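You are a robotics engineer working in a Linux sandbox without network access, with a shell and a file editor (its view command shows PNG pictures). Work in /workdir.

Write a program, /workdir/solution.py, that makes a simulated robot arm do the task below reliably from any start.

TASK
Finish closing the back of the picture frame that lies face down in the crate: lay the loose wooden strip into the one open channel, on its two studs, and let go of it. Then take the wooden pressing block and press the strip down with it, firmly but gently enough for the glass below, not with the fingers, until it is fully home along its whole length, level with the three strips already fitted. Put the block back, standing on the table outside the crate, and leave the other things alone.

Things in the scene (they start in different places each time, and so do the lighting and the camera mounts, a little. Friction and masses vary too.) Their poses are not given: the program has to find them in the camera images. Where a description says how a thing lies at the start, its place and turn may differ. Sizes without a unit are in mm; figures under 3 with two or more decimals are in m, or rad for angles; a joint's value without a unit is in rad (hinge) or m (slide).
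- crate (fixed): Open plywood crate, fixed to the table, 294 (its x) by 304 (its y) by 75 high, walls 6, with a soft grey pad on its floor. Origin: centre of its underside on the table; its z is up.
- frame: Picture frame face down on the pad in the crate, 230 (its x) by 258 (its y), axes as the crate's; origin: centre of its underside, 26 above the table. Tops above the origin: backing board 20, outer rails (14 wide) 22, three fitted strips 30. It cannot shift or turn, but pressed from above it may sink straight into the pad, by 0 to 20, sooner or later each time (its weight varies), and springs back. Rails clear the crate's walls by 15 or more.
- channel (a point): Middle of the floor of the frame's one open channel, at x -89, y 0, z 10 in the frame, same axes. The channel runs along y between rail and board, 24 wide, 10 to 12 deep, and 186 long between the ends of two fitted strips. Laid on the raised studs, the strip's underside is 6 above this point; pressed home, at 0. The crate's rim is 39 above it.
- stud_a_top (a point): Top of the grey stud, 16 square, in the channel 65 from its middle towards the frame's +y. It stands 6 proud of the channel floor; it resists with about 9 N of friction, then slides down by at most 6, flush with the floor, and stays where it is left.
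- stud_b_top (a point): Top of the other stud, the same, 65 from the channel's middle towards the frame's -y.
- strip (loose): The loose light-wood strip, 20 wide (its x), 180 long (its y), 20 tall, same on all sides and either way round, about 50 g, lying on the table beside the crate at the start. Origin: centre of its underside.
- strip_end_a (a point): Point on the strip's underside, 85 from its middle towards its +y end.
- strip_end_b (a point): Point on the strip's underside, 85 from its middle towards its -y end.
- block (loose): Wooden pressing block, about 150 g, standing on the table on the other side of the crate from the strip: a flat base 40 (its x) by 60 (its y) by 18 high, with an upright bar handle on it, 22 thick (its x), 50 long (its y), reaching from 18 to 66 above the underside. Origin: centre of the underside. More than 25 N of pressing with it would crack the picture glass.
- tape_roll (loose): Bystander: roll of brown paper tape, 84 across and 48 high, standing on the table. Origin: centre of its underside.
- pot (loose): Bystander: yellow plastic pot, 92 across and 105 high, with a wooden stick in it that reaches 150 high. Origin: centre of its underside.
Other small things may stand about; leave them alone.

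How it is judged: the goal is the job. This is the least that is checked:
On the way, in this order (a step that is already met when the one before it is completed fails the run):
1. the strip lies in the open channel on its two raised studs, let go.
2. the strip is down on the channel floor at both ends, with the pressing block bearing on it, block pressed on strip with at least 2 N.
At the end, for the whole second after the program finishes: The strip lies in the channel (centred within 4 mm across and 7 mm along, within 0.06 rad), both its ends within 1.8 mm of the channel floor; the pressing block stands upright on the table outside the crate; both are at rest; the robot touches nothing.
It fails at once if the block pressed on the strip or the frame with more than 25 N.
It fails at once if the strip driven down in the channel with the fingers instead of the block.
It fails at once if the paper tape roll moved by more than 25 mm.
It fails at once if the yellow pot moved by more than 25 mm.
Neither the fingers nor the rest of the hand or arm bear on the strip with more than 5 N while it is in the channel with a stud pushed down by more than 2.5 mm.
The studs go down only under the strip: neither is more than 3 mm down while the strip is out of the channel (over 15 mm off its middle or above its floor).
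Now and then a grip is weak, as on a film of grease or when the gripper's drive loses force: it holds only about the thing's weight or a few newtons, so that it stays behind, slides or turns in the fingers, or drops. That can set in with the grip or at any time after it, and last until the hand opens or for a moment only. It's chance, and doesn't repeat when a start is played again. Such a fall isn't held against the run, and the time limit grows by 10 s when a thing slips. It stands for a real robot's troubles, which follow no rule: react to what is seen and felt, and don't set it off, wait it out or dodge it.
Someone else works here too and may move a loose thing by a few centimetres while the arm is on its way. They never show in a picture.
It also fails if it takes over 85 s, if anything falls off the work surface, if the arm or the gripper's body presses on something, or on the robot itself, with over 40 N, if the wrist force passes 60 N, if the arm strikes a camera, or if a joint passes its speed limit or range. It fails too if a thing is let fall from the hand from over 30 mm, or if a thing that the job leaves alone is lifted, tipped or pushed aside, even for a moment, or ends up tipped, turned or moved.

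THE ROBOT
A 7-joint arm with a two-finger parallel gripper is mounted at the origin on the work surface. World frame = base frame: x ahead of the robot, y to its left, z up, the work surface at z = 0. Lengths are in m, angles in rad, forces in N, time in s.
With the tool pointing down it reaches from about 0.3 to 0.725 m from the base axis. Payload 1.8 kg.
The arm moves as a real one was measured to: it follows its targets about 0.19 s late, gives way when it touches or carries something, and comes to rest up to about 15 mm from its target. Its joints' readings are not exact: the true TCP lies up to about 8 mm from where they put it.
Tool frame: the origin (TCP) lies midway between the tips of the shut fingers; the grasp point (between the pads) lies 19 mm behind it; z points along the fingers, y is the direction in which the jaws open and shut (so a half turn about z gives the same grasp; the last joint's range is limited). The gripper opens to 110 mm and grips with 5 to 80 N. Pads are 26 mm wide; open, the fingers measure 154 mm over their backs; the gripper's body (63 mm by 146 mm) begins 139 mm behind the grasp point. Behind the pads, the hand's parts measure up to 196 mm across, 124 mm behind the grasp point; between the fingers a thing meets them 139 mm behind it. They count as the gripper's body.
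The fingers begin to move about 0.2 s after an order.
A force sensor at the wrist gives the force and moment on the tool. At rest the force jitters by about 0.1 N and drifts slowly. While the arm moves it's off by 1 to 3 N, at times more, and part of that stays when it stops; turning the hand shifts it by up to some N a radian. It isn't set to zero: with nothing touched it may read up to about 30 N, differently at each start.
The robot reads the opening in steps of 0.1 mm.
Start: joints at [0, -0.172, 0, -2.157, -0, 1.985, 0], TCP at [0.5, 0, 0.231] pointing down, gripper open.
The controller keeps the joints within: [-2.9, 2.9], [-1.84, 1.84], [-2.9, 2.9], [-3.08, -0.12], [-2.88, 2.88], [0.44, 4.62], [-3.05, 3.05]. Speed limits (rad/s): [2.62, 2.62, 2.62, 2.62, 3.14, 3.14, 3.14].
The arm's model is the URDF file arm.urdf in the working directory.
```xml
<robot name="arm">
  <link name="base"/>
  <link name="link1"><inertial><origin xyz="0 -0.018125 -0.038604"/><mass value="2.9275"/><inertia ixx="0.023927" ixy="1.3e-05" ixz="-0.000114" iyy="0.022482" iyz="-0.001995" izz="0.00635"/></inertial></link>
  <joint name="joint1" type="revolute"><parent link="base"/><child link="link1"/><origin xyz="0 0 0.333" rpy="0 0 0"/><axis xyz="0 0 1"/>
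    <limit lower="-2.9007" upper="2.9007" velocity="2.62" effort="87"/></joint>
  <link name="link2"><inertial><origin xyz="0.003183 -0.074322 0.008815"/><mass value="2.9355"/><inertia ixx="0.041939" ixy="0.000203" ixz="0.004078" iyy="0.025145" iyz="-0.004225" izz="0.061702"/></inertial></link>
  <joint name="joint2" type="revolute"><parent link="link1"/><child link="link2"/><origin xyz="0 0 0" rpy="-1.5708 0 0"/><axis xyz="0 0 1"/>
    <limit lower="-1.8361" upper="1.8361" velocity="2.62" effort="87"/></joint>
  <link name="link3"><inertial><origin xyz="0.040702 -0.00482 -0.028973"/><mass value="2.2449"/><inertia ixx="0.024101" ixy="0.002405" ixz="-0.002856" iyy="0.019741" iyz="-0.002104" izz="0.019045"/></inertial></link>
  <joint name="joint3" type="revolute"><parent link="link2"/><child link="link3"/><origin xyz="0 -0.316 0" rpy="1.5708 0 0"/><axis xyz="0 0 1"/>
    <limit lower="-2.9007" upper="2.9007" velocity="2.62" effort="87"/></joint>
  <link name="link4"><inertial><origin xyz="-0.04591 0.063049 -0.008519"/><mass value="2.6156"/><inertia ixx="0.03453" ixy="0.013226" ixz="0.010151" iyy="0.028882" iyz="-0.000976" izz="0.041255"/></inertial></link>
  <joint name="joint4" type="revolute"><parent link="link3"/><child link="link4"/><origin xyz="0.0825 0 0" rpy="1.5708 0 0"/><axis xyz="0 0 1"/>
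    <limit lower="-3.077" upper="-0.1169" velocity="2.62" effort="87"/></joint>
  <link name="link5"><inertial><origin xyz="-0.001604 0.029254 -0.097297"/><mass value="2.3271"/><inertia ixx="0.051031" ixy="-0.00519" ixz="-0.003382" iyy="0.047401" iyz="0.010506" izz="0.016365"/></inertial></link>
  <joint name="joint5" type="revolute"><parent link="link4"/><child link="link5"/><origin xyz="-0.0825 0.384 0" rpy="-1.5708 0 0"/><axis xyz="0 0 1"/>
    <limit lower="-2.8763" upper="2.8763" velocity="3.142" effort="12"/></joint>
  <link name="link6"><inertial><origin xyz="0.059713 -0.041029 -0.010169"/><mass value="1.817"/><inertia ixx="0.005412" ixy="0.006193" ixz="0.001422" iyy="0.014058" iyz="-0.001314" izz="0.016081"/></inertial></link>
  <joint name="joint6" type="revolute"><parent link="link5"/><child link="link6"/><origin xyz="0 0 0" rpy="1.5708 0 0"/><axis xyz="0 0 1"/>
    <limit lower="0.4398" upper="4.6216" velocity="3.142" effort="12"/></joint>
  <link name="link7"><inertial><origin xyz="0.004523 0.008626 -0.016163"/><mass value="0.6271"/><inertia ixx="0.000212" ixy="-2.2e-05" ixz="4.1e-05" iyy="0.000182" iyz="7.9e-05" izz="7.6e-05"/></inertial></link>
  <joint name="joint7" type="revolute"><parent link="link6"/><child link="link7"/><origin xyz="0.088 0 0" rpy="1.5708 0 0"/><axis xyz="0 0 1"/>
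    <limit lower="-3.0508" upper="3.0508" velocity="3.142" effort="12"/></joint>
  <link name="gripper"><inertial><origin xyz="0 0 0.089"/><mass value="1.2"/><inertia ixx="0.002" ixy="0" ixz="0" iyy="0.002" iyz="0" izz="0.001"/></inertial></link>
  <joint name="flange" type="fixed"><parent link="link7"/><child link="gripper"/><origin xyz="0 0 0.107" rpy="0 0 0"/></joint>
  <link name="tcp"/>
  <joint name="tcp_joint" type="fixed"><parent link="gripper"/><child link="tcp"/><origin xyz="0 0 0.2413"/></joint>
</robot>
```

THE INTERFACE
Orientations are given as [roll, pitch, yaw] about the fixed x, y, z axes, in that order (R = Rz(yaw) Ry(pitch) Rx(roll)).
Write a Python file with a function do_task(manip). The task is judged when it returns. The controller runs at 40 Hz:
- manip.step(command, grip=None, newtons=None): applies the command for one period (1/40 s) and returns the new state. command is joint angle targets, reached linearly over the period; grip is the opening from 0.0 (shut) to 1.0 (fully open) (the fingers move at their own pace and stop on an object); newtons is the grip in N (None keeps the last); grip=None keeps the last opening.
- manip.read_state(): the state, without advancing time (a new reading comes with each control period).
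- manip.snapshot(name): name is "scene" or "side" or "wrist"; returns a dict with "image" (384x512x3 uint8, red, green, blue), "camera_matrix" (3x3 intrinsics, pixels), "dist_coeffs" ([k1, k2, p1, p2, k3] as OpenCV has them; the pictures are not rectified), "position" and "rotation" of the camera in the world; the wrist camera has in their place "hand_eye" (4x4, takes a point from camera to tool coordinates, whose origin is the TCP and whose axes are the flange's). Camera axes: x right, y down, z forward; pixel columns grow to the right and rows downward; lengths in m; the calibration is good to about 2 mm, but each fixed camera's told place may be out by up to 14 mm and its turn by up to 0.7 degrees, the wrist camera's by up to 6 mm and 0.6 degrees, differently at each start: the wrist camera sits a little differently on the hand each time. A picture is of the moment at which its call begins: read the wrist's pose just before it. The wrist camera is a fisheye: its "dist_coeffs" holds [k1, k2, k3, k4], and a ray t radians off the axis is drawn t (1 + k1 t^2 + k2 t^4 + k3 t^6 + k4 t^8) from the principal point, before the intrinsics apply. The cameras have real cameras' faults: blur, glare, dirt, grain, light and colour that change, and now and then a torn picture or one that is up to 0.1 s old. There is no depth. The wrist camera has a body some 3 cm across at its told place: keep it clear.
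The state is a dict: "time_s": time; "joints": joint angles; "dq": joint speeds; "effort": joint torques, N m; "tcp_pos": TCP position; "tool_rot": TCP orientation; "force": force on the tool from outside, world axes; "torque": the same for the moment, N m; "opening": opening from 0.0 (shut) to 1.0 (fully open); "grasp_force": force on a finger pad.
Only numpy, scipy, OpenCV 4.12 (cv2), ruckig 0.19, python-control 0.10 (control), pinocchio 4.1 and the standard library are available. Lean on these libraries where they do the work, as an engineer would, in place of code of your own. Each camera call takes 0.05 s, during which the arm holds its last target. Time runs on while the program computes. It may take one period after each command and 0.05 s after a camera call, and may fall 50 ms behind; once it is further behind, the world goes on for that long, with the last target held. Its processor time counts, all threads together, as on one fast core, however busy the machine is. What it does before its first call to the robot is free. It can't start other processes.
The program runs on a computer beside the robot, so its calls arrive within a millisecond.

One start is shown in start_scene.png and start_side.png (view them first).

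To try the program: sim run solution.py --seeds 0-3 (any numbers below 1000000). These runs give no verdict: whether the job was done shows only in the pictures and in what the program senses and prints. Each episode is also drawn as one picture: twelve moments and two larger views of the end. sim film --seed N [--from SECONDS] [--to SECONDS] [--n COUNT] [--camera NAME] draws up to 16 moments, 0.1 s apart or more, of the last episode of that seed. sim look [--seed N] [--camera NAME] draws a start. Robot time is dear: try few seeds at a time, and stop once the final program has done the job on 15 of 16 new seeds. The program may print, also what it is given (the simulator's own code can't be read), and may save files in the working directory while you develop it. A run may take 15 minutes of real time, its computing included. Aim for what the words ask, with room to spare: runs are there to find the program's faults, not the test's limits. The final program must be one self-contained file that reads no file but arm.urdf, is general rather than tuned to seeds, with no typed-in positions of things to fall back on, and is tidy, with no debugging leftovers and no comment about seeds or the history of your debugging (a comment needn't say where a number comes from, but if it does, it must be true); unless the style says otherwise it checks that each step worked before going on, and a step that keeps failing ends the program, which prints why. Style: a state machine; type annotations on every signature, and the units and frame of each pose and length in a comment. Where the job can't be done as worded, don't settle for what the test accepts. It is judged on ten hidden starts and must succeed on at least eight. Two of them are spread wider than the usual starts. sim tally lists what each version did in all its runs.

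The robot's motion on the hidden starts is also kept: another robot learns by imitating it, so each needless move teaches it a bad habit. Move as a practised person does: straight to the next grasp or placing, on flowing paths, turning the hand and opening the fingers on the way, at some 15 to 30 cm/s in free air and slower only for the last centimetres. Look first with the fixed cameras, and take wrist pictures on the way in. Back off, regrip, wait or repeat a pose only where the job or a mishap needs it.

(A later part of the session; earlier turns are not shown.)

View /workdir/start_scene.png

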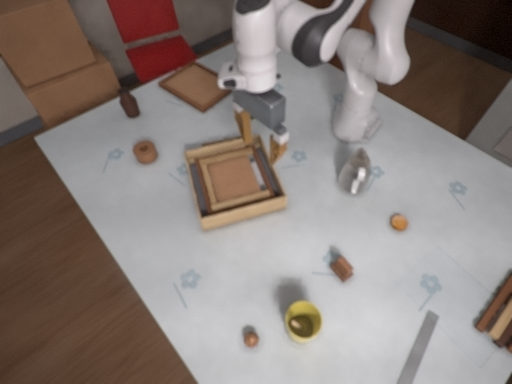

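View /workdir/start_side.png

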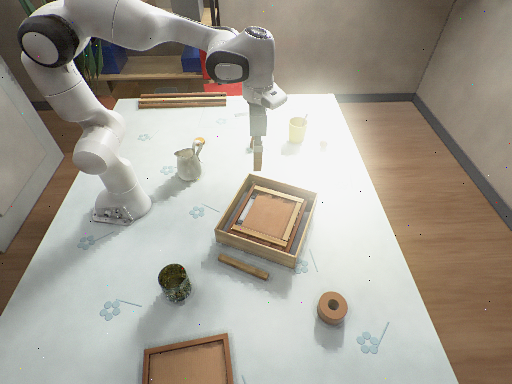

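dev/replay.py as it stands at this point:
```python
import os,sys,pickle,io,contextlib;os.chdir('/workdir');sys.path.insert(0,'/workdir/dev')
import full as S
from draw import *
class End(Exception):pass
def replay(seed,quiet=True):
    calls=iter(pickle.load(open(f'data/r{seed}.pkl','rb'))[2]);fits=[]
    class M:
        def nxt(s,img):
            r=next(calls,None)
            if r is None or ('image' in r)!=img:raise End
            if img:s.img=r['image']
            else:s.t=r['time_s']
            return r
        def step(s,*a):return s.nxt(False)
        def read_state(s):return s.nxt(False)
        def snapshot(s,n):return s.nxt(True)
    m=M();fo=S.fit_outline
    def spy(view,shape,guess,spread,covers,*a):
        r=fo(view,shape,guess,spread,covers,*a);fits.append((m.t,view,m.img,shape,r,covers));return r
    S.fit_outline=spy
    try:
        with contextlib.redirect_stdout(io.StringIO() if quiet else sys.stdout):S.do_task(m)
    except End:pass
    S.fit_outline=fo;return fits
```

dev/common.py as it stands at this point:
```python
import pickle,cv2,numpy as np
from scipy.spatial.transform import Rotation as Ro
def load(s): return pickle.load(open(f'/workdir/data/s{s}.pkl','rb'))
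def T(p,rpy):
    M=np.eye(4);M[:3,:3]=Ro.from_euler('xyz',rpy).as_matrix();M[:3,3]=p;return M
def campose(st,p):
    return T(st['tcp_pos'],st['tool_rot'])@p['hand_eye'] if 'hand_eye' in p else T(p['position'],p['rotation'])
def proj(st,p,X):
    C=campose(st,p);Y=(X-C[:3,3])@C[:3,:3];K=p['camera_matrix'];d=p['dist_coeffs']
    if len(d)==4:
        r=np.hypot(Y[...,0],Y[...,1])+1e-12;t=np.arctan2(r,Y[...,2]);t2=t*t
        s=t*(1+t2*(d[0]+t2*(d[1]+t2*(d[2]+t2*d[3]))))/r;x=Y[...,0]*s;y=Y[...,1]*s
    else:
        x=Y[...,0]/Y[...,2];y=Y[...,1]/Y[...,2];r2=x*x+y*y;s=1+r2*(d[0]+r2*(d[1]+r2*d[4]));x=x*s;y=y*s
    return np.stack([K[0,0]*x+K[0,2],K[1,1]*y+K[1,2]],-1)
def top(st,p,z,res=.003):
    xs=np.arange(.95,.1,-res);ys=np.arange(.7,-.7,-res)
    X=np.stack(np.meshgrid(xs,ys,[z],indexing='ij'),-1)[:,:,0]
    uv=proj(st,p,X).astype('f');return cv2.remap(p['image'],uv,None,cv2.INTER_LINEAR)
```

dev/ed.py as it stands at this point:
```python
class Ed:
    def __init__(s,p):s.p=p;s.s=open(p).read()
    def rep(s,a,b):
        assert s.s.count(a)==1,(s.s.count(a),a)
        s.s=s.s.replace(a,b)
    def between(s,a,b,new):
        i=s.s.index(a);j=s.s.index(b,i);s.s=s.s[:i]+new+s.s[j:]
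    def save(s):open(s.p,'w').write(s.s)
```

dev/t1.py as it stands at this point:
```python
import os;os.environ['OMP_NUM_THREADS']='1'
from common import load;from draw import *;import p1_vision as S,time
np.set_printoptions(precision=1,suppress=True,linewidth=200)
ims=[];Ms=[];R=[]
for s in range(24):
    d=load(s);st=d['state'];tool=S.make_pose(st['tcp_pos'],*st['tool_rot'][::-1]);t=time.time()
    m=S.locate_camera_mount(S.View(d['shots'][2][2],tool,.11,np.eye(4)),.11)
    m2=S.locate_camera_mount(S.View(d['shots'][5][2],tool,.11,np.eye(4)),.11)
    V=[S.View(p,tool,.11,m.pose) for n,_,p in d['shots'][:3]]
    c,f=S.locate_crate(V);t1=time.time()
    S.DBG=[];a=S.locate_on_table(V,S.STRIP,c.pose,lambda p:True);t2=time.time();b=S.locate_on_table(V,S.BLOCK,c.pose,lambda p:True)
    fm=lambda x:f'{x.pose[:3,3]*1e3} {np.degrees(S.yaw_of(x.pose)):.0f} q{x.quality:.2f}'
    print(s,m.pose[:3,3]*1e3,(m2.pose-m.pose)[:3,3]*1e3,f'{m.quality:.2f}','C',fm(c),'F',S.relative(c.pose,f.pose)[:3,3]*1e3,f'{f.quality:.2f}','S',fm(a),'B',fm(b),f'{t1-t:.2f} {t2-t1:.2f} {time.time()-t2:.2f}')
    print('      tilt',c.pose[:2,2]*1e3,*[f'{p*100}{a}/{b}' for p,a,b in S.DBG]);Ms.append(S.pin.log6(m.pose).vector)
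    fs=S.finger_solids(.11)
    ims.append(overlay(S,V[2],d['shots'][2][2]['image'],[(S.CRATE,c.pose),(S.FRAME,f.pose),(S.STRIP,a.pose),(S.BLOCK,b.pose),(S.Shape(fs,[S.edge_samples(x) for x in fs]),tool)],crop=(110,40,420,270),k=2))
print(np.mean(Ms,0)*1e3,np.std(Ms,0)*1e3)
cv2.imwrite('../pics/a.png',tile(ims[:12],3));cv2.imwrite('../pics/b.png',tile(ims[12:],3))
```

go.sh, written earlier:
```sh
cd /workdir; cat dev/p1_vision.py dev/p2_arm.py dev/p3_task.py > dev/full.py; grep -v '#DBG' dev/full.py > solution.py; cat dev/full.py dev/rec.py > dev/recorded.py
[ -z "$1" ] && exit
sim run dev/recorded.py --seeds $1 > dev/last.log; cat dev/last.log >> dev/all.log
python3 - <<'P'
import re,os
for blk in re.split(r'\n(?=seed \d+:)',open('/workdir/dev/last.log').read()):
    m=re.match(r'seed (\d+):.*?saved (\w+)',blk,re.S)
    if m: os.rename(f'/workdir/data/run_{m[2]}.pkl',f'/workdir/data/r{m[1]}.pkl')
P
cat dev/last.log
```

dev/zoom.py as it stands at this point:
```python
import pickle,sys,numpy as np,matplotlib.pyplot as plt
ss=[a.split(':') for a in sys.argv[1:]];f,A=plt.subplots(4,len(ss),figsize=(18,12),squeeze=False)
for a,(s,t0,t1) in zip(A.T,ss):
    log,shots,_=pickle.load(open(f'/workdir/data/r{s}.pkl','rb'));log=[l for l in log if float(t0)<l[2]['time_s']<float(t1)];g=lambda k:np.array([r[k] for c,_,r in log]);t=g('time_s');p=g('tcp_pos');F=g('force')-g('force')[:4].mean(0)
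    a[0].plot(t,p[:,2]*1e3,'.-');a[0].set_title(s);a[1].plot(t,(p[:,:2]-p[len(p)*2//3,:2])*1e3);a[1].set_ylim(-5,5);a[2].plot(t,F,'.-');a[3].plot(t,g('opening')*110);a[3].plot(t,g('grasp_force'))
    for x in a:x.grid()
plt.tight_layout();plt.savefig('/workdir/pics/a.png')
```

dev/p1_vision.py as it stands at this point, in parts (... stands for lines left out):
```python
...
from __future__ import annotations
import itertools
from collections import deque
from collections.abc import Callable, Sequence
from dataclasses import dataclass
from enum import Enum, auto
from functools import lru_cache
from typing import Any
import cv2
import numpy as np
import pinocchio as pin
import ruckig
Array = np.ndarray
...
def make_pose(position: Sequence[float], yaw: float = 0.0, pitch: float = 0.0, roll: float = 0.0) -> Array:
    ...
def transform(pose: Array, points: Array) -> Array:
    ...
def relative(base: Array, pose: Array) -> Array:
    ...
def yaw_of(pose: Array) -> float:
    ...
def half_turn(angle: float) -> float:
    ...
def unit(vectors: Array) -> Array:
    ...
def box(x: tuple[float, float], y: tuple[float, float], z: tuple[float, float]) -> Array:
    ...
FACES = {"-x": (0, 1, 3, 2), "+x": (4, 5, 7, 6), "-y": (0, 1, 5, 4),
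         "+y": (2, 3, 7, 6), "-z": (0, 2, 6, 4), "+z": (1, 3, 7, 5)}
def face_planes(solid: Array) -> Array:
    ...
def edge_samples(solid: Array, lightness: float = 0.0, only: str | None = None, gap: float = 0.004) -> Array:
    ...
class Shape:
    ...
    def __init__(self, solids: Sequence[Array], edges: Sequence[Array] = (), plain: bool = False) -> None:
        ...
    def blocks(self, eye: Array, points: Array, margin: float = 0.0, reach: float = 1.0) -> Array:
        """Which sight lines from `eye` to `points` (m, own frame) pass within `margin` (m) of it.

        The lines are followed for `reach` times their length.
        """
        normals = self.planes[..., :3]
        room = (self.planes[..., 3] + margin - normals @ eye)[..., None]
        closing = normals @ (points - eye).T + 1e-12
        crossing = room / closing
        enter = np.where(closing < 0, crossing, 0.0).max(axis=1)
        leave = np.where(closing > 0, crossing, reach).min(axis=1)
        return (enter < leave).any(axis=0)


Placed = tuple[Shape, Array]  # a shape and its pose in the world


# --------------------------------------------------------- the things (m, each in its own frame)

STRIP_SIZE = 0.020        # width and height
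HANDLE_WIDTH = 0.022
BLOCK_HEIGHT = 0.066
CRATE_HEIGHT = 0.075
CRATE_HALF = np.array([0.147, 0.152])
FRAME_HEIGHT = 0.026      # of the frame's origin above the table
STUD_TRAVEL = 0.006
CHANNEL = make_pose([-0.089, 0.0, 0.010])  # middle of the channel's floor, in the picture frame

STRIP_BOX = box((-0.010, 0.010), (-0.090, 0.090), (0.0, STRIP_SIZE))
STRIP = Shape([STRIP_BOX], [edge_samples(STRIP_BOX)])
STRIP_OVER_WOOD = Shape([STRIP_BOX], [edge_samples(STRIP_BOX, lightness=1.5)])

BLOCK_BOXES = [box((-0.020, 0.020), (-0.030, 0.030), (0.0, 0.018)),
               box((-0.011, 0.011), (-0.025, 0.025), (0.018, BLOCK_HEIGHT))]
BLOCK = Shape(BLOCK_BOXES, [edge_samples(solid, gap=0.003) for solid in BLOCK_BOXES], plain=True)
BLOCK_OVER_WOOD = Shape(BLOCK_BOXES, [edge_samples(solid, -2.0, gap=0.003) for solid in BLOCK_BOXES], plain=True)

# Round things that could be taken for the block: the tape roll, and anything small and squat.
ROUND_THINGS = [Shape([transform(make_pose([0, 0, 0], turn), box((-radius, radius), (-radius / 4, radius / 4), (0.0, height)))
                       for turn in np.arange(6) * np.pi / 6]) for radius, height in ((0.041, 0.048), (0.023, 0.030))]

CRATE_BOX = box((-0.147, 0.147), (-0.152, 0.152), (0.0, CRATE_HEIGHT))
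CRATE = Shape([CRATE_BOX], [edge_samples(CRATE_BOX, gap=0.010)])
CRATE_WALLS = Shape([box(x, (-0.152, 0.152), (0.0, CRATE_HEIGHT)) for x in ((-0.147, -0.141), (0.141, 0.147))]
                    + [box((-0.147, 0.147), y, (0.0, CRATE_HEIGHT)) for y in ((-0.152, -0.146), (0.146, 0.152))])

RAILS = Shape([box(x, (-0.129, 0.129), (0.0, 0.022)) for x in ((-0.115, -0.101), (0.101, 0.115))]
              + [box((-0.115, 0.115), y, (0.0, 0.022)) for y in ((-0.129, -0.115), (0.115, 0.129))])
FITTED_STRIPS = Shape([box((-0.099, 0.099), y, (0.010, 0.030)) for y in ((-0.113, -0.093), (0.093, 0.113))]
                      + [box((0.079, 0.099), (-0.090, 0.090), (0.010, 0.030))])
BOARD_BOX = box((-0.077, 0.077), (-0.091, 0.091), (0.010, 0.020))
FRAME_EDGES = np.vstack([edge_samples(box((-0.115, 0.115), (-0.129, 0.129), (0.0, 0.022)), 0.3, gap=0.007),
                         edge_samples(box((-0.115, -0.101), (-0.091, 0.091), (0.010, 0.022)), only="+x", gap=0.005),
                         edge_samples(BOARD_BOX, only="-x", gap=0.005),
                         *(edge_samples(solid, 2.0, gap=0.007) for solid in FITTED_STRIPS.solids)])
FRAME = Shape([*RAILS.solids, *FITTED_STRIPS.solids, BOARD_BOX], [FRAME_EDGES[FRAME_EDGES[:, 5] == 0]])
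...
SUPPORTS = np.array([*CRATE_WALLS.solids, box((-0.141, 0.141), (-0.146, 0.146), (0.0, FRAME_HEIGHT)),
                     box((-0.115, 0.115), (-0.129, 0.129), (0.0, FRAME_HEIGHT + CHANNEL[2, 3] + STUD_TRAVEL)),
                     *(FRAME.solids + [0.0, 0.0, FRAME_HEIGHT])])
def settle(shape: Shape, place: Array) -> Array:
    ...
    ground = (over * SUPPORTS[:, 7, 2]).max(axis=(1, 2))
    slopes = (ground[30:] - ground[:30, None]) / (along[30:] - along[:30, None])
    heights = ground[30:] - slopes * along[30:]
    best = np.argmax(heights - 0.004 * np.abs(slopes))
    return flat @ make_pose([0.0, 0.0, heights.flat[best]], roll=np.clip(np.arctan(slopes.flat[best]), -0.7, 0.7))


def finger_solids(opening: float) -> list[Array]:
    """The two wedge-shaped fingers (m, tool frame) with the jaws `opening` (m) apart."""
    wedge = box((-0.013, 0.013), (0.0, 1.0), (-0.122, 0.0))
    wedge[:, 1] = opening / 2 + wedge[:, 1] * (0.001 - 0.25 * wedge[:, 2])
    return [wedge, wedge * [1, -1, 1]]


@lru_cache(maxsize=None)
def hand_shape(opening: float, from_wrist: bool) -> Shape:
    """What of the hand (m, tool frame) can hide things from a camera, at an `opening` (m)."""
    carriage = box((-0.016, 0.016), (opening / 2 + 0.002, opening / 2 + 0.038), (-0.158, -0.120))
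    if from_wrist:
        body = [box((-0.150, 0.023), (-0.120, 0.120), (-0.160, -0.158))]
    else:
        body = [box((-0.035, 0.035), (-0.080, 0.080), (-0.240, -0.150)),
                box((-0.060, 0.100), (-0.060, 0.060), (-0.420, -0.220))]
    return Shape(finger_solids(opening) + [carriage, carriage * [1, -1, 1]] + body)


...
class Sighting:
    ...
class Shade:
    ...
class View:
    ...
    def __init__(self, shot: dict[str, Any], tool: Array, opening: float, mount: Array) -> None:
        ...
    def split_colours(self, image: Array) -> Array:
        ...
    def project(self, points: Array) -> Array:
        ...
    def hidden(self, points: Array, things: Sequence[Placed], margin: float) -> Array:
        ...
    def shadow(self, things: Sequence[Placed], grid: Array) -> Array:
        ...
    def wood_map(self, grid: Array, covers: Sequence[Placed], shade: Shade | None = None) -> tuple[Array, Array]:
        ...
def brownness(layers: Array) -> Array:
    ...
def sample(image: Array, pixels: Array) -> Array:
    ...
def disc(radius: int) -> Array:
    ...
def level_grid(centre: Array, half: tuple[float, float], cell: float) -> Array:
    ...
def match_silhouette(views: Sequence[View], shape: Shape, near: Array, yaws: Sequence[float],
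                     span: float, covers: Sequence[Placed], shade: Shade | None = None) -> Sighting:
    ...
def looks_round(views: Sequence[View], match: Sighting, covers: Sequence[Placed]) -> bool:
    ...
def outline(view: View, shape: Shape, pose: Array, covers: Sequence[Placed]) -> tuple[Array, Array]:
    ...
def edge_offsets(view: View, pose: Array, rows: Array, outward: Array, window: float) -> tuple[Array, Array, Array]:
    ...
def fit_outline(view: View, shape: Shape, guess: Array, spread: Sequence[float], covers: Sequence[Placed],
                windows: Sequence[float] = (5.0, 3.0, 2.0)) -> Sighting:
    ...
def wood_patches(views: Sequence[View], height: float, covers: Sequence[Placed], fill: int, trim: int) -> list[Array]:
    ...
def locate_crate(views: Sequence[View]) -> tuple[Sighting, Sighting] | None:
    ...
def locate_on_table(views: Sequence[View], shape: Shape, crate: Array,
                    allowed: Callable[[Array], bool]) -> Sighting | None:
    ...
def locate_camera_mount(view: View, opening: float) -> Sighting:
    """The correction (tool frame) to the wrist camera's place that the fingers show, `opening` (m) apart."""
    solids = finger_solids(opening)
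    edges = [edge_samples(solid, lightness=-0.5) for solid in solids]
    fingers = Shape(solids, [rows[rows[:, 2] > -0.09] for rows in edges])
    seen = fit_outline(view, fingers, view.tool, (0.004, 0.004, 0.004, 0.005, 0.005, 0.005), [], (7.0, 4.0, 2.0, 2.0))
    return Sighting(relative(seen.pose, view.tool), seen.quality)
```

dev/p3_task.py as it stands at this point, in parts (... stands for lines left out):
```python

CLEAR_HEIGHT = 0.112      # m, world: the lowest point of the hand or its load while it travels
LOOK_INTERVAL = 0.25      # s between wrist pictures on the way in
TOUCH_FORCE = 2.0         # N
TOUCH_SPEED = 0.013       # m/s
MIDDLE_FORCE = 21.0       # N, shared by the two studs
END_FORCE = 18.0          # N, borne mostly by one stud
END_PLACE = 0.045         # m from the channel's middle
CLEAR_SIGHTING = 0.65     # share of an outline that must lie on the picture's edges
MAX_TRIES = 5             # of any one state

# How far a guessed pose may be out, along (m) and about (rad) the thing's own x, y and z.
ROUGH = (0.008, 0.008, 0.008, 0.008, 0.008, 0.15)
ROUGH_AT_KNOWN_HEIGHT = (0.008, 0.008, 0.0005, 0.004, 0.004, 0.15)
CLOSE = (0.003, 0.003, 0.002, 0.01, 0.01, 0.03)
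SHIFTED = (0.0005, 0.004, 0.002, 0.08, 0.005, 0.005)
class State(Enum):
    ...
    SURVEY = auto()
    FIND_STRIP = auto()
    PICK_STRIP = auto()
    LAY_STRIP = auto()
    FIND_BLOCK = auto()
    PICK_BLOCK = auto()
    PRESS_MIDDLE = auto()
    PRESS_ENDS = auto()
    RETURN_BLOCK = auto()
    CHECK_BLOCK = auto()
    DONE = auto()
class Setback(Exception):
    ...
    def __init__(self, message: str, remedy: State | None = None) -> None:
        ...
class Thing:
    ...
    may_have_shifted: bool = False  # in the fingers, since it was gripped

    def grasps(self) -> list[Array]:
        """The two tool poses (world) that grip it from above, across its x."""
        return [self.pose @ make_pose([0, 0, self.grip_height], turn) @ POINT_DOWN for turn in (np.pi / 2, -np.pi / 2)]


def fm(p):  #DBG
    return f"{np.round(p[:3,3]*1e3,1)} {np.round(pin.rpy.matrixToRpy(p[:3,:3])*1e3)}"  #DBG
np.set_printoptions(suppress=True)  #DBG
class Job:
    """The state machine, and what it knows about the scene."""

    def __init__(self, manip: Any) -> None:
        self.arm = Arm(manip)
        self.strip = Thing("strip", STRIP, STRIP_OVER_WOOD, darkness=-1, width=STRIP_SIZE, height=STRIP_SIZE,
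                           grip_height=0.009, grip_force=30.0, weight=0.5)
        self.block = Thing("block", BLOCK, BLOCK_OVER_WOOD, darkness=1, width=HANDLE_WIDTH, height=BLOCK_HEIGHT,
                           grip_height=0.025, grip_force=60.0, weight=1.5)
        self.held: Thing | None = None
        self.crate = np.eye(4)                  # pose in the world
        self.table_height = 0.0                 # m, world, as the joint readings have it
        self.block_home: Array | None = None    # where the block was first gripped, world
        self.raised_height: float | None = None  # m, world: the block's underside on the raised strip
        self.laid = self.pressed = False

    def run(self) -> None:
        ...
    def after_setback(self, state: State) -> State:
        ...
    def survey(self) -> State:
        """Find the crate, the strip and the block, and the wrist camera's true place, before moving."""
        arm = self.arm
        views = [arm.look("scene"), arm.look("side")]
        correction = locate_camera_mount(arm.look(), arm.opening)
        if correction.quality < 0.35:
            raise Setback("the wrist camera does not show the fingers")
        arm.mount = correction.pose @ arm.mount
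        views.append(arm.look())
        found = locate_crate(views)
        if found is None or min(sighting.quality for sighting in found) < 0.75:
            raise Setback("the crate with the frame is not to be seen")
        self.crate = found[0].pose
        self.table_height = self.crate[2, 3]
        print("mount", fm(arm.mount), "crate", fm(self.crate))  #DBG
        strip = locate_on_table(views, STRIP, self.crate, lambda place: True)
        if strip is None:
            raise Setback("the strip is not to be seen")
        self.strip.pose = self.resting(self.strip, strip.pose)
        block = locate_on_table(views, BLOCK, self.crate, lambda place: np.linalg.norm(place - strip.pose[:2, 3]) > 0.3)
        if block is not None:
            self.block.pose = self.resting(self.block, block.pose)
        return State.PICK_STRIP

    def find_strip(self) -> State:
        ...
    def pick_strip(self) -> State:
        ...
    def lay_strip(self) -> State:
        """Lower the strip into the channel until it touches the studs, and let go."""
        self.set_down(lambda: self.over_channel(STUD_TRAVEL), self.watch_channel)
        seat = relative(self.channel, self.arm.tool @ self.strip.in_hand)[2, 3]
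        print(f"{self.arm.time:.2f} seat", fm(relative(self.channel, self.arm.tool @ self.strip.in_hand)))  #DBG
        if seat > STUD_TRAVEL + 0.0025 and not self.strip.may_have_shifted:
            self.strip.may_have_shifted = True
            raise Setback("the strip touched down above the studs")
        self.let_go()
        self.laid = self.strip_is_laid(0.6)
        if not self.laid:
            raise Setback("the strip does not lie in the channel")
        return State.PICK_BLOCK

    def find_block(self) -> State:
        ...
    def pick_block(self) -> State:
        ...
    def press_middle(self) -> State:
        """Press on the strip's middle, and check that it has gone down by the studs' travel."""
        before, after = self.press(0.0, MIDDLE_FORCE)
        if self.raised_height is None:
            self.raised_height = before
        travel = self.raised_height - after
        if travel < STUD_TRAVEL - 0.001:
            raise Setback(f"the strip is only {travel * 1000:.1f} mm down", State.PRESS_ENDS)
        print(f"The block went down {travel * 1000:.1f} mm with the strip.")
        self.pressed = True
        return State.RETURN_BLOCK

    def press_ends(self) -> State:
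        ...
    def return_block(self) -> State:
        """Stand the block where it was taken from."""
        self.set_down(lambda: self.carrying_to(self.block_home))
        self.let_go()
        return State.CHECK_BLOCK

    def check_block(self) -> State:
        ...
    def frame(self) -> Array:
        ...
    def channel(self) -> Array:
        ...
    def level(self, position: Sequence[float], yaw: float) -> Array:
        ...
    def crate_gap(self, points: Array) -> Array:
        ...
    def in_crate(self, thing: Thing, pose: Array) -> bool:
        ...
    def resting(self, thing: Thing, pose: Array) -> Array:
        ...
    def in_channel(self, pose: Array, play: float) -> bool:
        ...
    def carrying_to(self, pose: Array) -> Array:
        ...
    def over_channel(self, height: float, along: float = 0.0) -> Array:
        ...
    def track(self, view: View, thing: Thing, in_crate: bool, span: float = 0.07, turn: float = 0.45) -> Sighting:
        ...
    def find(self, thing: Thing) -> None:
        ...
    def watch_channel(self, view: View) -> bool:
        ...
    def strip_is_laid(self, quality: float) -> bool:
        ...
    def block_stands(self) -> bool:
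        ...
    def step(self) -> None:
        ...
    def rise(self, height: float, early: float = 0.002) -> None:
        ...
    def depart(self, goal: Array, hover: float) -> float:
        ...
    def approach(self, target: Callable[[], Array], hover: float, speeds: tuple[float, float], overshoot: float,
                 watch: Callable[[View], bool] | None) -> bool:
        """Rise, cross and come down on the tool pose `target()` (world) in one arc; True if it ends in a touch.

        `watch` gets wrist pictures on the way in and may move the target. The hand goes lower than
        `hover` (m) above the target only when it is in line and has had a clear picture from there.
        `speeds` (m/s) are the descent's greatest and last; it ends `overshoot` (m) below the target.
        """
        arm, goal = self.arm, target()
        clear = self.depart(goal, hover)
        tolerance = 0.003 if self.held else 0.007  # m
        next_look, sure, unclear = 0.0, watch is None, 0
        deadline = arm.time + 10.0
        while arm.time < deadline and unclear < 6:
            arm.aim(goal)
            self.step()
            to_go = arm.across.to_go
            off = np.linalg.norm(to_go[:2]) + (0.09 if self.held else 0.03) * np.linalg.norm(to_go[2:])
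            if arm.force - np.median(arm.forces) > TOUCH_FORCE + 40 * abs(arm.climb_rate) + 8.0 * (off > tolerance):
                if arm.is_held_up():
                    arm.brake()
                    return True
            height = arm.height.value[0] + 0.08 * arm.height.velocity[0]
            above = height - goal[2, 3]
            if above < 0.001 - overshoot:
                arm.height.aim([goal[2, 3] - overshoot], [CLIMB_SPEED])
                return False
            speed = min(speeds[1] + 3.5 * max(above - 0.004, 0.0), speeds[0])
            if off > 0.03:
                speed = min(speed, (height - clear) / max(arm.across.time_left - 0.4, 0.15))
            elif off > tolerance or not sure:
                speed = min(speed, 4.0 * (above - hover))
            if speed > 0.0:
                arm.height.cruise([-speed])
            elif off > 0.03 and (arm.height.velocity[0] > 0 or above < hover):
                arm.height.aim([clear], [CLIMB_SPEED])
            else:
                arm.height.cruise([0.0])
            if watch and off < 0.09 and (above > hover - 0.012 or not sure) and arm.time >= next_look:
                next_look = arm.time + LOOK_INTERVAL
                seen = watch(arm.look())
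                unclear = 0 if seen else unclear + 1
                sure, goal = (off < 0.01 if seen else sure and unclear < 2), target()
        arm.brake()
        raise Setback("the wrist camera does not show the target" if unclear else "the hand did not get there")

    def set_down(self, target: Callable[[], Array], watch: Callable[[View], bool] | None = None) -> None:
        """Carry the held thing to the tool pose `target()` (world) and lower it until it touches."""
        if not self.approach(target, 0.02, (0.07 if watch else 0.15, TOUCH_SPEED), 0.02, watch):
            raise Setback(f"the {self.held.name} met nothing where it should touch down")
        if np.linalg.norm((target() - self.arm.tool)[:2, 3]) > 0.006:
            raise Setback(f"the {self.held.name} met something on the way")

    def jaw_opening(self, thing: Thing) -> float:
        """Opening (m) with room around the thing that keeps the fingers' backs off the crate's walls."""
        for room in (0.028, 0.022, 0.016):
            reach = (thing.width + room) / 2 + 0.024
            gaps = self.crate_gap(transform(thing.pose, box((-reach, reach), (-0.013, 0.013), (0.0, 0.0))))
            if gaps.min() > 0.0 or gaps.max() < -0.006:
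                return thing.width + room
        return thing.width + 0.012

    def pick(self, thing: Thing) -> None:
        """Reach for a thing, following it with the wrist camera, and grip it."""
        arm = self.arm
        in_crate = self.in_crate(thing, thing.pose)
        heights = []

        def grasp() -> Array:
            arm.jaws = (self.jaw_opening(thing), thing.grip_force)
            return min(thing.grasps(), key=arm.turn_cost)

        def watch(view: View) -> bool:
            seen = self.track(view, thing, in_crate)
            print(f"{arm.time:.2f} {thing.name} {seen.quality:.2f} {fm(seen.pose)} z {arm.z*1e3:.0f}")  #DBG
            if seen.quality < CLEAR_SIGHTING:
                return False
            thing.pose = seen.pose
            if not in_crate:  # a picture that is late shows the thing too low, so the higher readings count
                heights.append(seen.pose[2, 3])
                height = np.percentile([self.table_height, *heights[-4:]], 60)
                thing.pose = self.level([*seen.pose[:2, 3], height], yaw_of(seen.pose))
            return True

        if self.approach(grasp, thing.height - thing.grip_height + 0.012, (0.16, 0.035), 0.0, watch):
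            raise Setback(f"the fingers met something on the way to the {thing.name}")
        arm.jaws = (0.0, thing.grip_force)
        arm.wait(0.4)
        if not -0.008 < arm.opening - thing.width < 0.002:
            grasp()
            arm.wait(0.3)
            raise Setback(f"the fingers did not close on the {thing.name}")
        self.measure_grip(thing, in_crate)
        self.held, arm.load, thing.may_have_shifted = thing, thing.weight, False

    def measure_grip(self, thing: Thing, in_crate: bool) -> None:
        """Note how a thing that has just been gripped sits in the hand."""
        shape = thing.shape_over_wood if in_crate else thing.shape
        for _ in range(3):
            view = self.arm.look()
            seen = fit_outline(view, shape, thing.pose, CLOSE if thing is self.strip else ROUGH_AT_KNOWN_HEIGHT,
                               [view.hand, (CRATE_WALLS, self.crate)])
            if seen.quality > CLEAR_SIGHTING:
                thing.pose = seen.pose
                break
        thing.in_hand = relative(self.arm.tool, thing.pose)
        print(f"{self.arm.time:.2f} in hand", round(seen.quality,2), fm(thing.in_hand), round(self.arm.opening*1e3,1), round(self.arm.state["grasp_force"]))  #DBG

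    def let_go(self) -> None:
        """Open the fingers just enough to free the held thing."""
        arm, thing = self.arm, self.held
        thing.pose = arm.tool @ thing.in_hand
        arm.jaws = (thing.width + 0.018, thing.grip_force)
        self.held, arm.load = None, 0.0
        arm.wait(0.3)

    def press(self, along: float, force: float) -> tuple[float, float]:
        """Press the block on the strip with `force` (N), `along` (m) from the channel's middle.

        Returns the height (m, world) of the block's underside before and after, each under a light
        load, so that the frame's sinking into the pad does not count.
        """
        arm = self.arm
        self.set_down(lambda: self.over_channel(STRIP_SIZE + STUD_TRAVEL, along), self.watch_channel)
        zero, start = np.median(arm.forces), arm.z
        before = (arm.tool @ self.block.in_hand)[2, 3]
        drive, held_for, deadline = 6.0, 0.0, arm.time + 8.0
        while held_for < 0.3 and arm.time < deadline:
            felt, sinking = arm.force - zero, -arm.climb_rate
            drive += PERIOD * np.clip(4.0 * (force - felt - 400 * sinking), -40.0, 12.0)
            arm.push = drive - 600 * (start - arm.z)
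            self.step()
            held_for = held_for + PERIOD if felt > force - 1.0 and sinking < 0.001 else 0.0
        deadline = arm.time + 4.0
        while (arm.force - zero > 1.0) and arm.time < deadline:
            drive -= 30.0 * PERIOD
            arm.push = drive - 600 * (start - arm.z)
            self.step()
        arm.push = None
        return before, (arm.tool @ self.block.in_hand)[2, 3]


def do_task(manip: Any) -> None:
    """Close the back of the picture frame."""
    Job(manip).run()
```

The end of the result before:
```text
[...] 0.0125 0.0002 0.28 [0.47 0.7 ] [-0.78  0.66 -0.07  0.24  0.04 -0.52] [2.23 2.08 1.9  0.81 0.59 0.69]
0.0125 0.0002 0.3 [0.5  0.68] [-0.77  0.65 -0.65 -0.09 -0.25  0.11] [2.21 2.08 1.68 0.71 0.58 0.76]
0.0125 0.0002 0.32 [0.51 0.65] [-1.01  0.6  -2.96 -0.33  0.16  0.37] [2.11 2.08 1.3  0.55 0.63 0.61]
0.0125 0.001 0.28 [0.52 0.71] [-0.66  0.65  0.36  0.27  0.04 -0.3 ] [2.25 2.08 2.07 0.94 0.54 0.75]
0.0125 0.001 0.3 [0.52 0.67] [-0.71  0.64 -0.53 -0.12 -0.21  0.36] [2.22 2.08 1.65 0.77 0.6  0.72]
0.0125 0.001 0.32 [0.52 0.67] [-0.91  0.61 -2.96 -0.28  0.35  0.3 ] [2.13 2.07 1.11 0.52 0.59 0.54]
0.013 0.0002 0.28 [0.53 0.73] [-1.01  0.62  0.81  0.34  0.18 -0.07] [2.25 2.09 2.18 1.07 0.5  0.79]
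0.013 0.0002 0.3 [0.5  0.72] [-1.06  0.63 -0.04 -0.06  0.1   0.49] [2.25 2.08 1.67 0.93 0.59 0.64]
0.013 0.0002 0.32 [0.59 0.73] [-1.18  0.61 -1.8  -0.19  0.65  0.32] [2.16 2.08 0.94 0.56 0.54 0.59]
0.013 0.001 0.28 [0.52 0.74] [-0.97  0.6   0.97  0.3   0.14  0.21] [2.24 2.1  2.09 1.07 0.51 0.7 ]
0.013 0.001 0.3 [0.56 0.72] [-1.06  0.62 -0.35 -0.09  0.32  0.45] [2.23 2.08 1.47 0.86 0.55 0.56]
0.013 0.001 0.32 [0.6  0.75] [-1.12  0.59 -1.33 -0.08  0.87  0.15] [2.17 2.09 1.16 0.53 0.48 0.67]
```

```bash
cd /workdir/dev; cat > t7.py <<'E'
from replay import *
from common import load
import matplotlib.pyplot as plt
np.set_printoptions(precision=2,suppress=True,linewidth=200)
V=[]
for s in range(24):
    d=load(s);st=d['state'];V.append(S.View(d['shots'][5][2],S.make_pose(st['tcp_pos'],*st['tool_rot'][::-1]),.11,np.eye(4)))
f,a=plt.subplots(3,figsize=(16,12))
for ax,(sl,li,zmax) in zip(a,((.29,-.5,-.11),(.29,-2,-.11),(.33,-2,-.07))):
    wedge = S.box((-.013,.013), (0.0, 1.0), (-0.122, 0.0));wedge[:, 1] = .055 + wedge[:, 1] * (.0003 - sl * wedge[:, 2]);so=[wedge, wedge * [1, -1, 1]]
    sh=S.Shape(so,[r[r[:,2]>zmax] for r in (S.edge_samples(x,li) for x in so)]);X=[];Q=[]
    for v in V:
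        r=S.fit_outline(v,sh,v.tool,(.004,)*3+(.005,)*3,[],(7.,4.,2.,2.));rows,o=S.outline(v,sh,r.pose,[]);off,con,sc=S.edge_offsets(v,r.pose,rows,o,3.)
        X.append(S.pin.log6(S.relative(r.pose,v.tool)).vector*1e3);Q.append(r.quality)
        ax.plot(np.sign(rows[:,1])*.15+rows[:,0]-np.sign(rows[:,0])*rows[:,2],off/sc*1e3,'.')
    ax.grid();print(np.mean(X,0),np.std(X,0),np.sort(Q))
plt.tight_layout();plt.savefig('pics/a.png')
E
python3 t7.py
```

View /workdir/pics/a.png

```text
[-1.21  0.7  -2.2   0.41  0.82  0.49] [2.22 2.08 1.49 0.81 0.67 0.73] [0.52 0.54 0.58 0.58 0.59 0.6  0.63 0.63 0.65 0.65 0.65 0.66 0.68 0.69 0.69 0.69 0.7  0.7  0.7  0.71 0.71 0.73 0.73 0.74]
[-1.03  0.54 -0.97  0.3   0.86  0.07] [2.26 2.16 1.6  0.98 0.76 0.75] [0.63 0.65 0.65 0.65 0.68 0.69 0.69 0.69 0.69 0.69 0.69 0.69 0.69 0.71 0.71 0.72 0.72 0.72 0.72 0.73 0.73 0.73 0.77 0.78]
[-0.96  0.45  0.77  0.05  0.37 -0.18] [2.26 2.2  1.58 0.48 0.3  0.45] [0.73 0.74 0.74 0.77 0.77 0.78 0.78 0.79 0.79 0.79 0.79 0.79 0.79 0.79 0.8  0.82 0.82 0.82 0.82 0.83 0.83 0.84 0.84 0.88]
```

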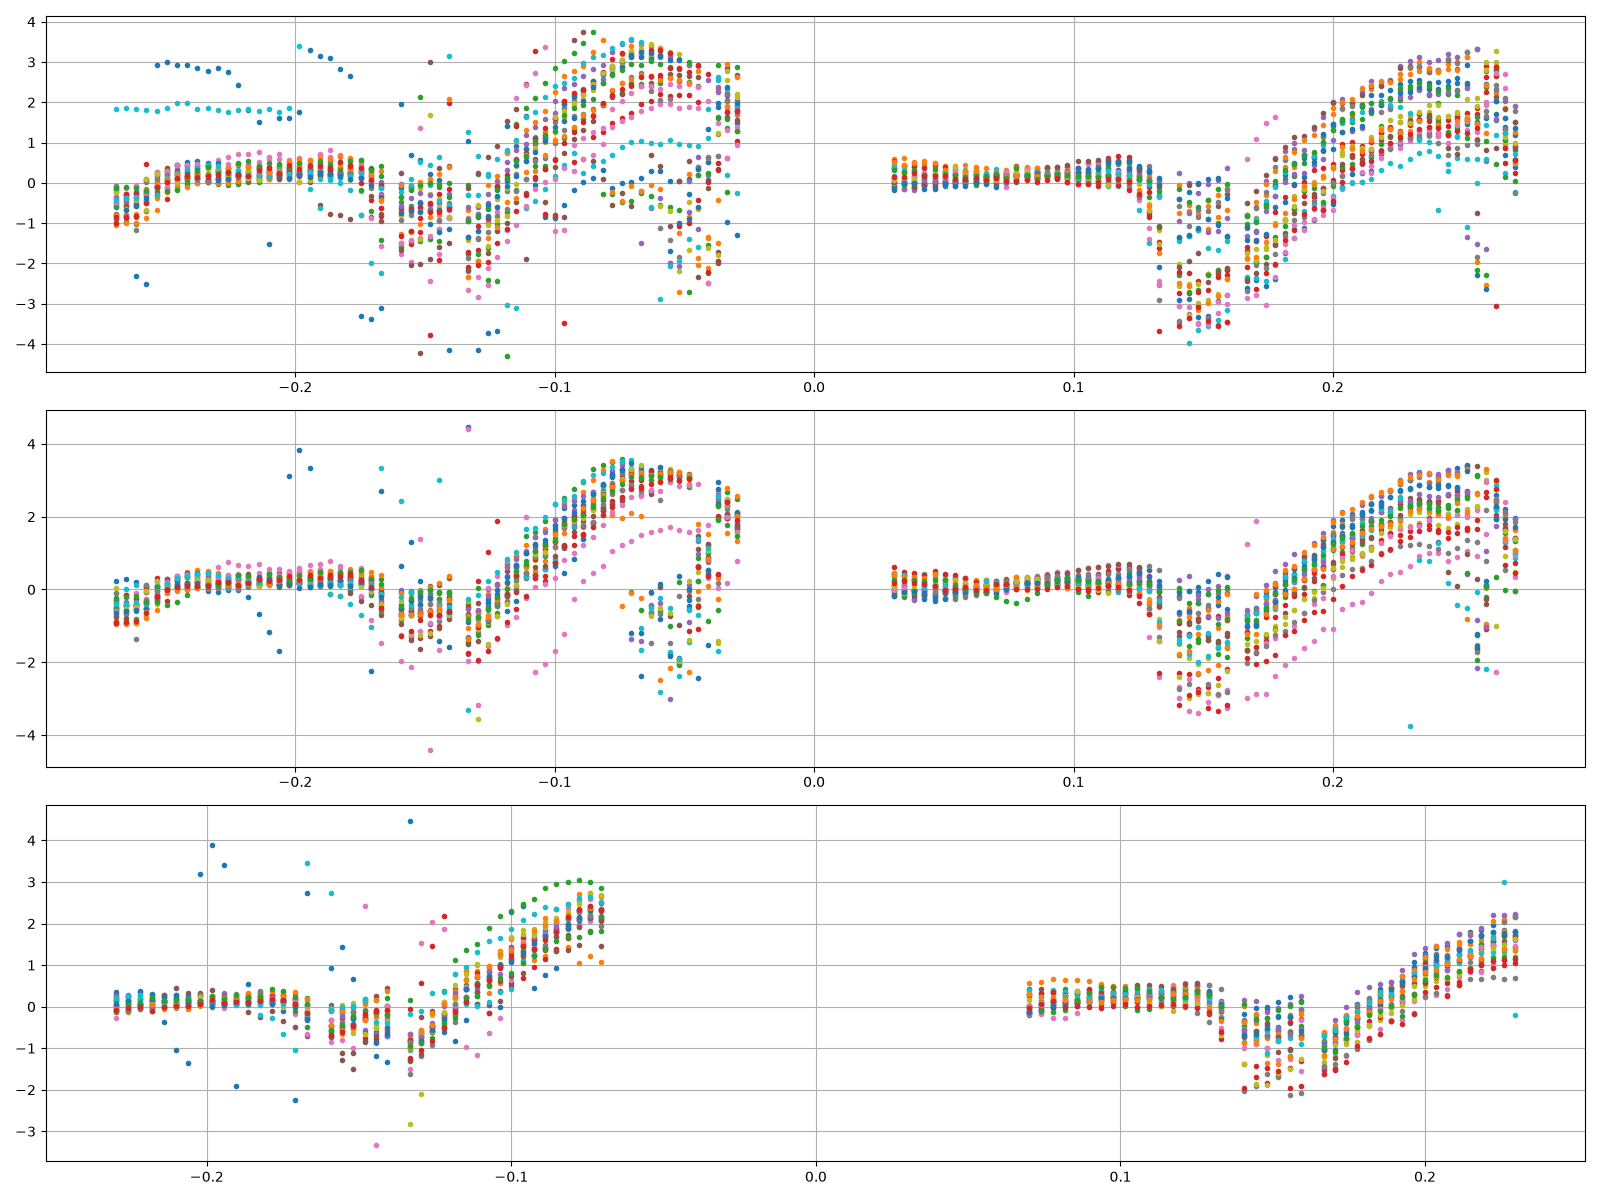

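```bash
cd /workdir/dev; sed -i 's/((.29,-.5,-.11),(.29,-2,-.11),(.33,-2,-.07))/((.40,-2,-.06),(.44,-2,-.06),(.48,-2,-.06))/; s/(-0.122, 0.0)/(-0.122, -0.001)/' t7.py; python3 t7.py
python3 - <<'E'
from ed import Ed
e=Ed('p1_vision.py')
e.rep('''box((-0.011, 0.011), (-0.025, 0.025), (0.018, BLOCK_HEIGHT))]
''','''box((-0.011, 0.011), (-0.025, 0.025), (0.018, BLOCK_HEIGHT))]
BLOCK_BOXES[0][1::2] *= [0.97, 0.92, 1.0]  # the upper edges are rounded off
BLOCK_BOXES[1][1::2] *= [0.85, 0.80, 1.0]
''')
e.rep("box((-0.099, 0.099), y","box((-0.101, 0.101), y")
e.rep("edge_samples(solid, 2.0, gap=0.007)",'edge_samples(solid, 2.0, "+z", 0.007)')
e.between("def finger_solids","@lru_cache",'''def finger_solids(opening: float, length: float, tip: float, root: float) -> list[Array]:
    """The fingers' last `length` as wedges, `tip` to `root` thick, `opening` apart (all m, tool frame)."""
    wedge = box((-0.013, 0.013), (0.0, 1.0), (-length, -0.001))
    wedge[:, 1] = opening / 2 + wedge[:, 1] * np.tile([root, tip], 4)
    return [wedge, wedge * [1, -1, 1]]


''')
e.rep("finger_solids(opening) + [","finger_solids(opening, 0.122, 0.005, 0.044) + [")
e.between("    solids = finger_solids(opening)","    return Sighting(relative",'''    solids = finger_solids(opening, 0.065, 0.0003, 0.029)
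    edges = [edge_samples(solid, lightness=-2.0) for solid in solids]
    fingers = Shape(solids, [rows[rows[:, 2] > -0.06] for rows in edges])
    spread = (0.004, 0.004, 0.003, 0.005, 0.005, 0.005)
    seen = max((fit_outline(view, fingers, view.tool @ make_pose([x, y, 0.0]), spread, [], (5.0, 3.0, 2.0, 2.0))
                for x, y in itertools.product((-0.0025, 0.0025), repeat=2)), key=lambda sighting: sighting.quality)
''')
e.save()
e=Ed('p3_task.py')
e.rep("correction.quality < 0.35","correction.quality < 0.5")
# descent
e.between("            if above < 0.001 - overshoot:","            if speed > 0.0:",'''            if above < 0.001 - overshoot or (not self.held and sure and off < tolerance and above < 0.015):
                arm.height.aim([goal[2, 3] - overshoot], [max(-arm.height.velocity[0], speeds[1]) + 0.02])
                if arm.z < goal[2, 3] - overshoot + 0.003:
                    return False
                continue
            speed = min(speeds[1] + 3.5 * max(above - 0.004, 0.0), speeds[0])
            if off > 0.03:
                lowest = clear - 0.012 * (arm.height.velocity[0] < -0.03)  # keep a descent from higher up going
                speed = min((height - lowest) / max(arm.across.time_left - 0.3, 0.15), CLIMB_SPEED)
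            elif off > tolerance or not sure:
                speed = min(speed, 5.0 * (above - hover))
''')
e.rep('''                sure, goal = (off < 0.01 if seen else sure and unclear < 2), target()
''','''                goal, previous = target(), goal
                steady = off < 0.04 and np.linalg.norm((goal - previous)[:2, 3]) < tolerance
                sure = (off < 0.01 or steady) if seen else (sure and unclear < 2)
''')
e.rep("(0.16, 0.035), 0.0, watch","(0.11, 0.03), 0.0, watch")
e.between("    def set_down","    def jaw_opening",'''    def set_down(self, target: Callable[[], Array], overshoot: float, watch: Callable[[View], bool] | None) -> bool:
        """Carry the held thing to the tool pose `target()` (world); True if it touches within `overshoot` (m) of it."""
        touched = self.approach(target, 0.02, (0.07 if watch else 0.15, TOUCH_SPEED), overshoot, watch)
        if np.linalg.norm((target() - self.arm.tool)[:2, 3]) > 0.006:
            raise Setback(f"the {self.held.name} met something on the way")
        return touched

''')
e.rep('''        """Lower the strip into the channel until it touches the studs, and let go."""
        self.set_down(lambda: self.over_channel(STUD_TRAVEL), self''','''        """Lower the strip onto the studs and let go.

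        In a weak grip the strip gives way without a touch being felt, so the hand goes hardly
        lower than the studs' height: the fingertips must stay out of the channel.
        """
        self.set_down(lambda: self.over_channel(STUD_TRAVEL), 0.0025, self''')
e.rep('''        self.set_down(lambda: self.carrying_to(self.block_home))
''','''        if not self.set_down(lambda: self.carrying_to(self.block_home), 0.02, None):
            raise Setback("the block did not meet the table")
''')
e.between("    def press(self","def do_task",'''    def press(self, along: float, force: float) -> tuple[Array, Array]:
        """Press the block on the strip with `force` (N), `along` (m) from the channel's middle.

        Returns the height (m, world) of the block's underside as the force passed each of
        GAUGE_FORCES, first rising and then falling. At equal force the frame has sunk equally far
        into the pad, so the differences show the strip's own travel.
        """
        arm, block = self.arm, self.block
        if not self.set_down(lambda: self.over_channel(STRIP_SIZE + STUD_TRAVEL, along), 0.02, self.watch_channel):
            raise Setback("the block did not meet the strip")
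        zero, start = np.median(arm.forces), arm.z
        drive = 6.0  # N; it acts through a soft spring, so that the hand can't gather speed when the studs yield

        def push() -> tuple[float, float]:
            arm.push = drive - 600.0 * (start - arm.z)
            self.step()
            return arm.force - zero, (arm.tool @ block.in_hand)[2, 3]

        rising, held_for, deadline = [push()], 0.0, arm.time + 8.0
        while held_for < 0.3 and arm.time < deadline:
            felt, sinking = rising[-1][0], -arm.climb_rate
            held_for = held_for + PERIOD if felt > force - 1.2 and sinking < 0.003 else 0.0
            drive += PERIOD * np.clip(4.0 * (force - felt - 400.0 * sinking), -40.0, 12.0)
            rising.append(push())
        falling, deadline = [rising[-1]], arm.time + 4.0
        while falling[-1][0] > 2.0 and arm.time < deadline:
            drive -= 30.0 * PERIOD
            falling.append(push())
        arm.push = None
        return gauge_heights(rising), gauge_heights(falling[::-1])


''')
e.rep("def fm(p):",'''def gauge_heights(record: Sequence[tuple[float, float]]) -> Array:
    """Heights (m, world) at GAUGE_FORCES, from pairs of a mostly growing force (N) and a height (m, world)."""
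    forces, heights = np.transpose(record)
    return np.interp(GAUGE_FORCES, np.minimum.accumulate(forces[::-1])[::-1], heights)


def fm(p):''')
e.rep("END_PLACE = ","GAUGE_FORCES = (4.0, 8.0, 13.0)  # N, too little to move the two studs\nEND_PLACE = ")
e.rep("self.raised_height: float | None = None  # m, world: the block's underside on the raised strip","self.raised: Array | None = None        # m, world: the block's gauge heights on the raised strip")
e.rep('''        if self.raised_height is None:
            self.raised_height = before
        travel = self.raised_height - after
''','''        if self.raised is None:
            self.raised = before
        travel = np.min(self.raised - after)  # the least, as the block may also have slid in the fingers
''')
e.rep("travel < STUD_TRAVEL - 0.001:","travel < STUD_TRAVEL - 0.0015:")
e.rep('''        self.pressed = True
''','''        slid = STRIP_SIZE - relative(self.channel, self.arm.tool @ self.block.in_hand)[2, 3]
        self.block.in_hand = self.block.in_hand @ make_pose([0, 0, slid])
        print("slid", slid, (before - after) * 1e3)  #DBG
        self.pressed = True
''')
e.rep('''        thing.in_hand = relative(self.arm.tool, thing.pose)
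''','''        thing.in_hand = relative(view.tool, thing.pose)
''')
e.rep("/ 2 + 0.024","/ 2 + 0.028")
e.save()
E
bash go.sh; python3 t6.py | grep -v '^  '; python3 t1.py | grep -v tilt | cut -c1-100
```

```text
[-0.75  0.43  1.15  0.47  0.85 -0.93] [2.25 2.21 2.1  0.92 0.27 1.35] [0.86 0.89 0.92 0.97 0.99 0.99 0.99 0.99 1.   1.   1.   1.   1.   1.   1.   1.   1.   1.   1.   1.   1.   1.   1.   1.  ]
[-0.5   0.42  1.92  0.56  0.43 -1.07] [2.25 2.2  2.13 1.12 0.27 1.9 ] [0.88 0.91 0.97 0.97 0.99 0.99 0.99 1.   1.   1.   1.   1.   1.   1.   1.   1.   1.   1.   1.   1.   1.   1.   1.   1.  ]
[-0.23  0.46  2.65  0.33 -0.31 -0.38] [2.24 2.19 2.04 0.91 0.21 1.77] [0.83 0.91 0.95 0.97 0.97 0.97 0.97 0.97 0.99 0.99 0.99 0.99 0.99 0.99 0.99 0.99 0.99 0.99 1.   1.   1.   1.   1.   1.  ]
FRAME [0.8  0.99 1.  ]
BLOCK [0.85 0.99 1.  ]
STRIP [0.87 1.   1.  ]
0 [ 2.2 -1.6  1.2] [ 0.   0.1 -0.6] 0.86 C [564.4  65.5   1.1] -50 q0.94 F [-1.8  1.2 28.2] 0.91 S [
Traceback (most recent call last):
  File "/workdir/dev/t1.py", line 15, in <module>
    fs=S.finger_solids(.11)
TypeError: finger_solids() missing 3 required positional arguments: 'length', 'tip', and 'root'
```

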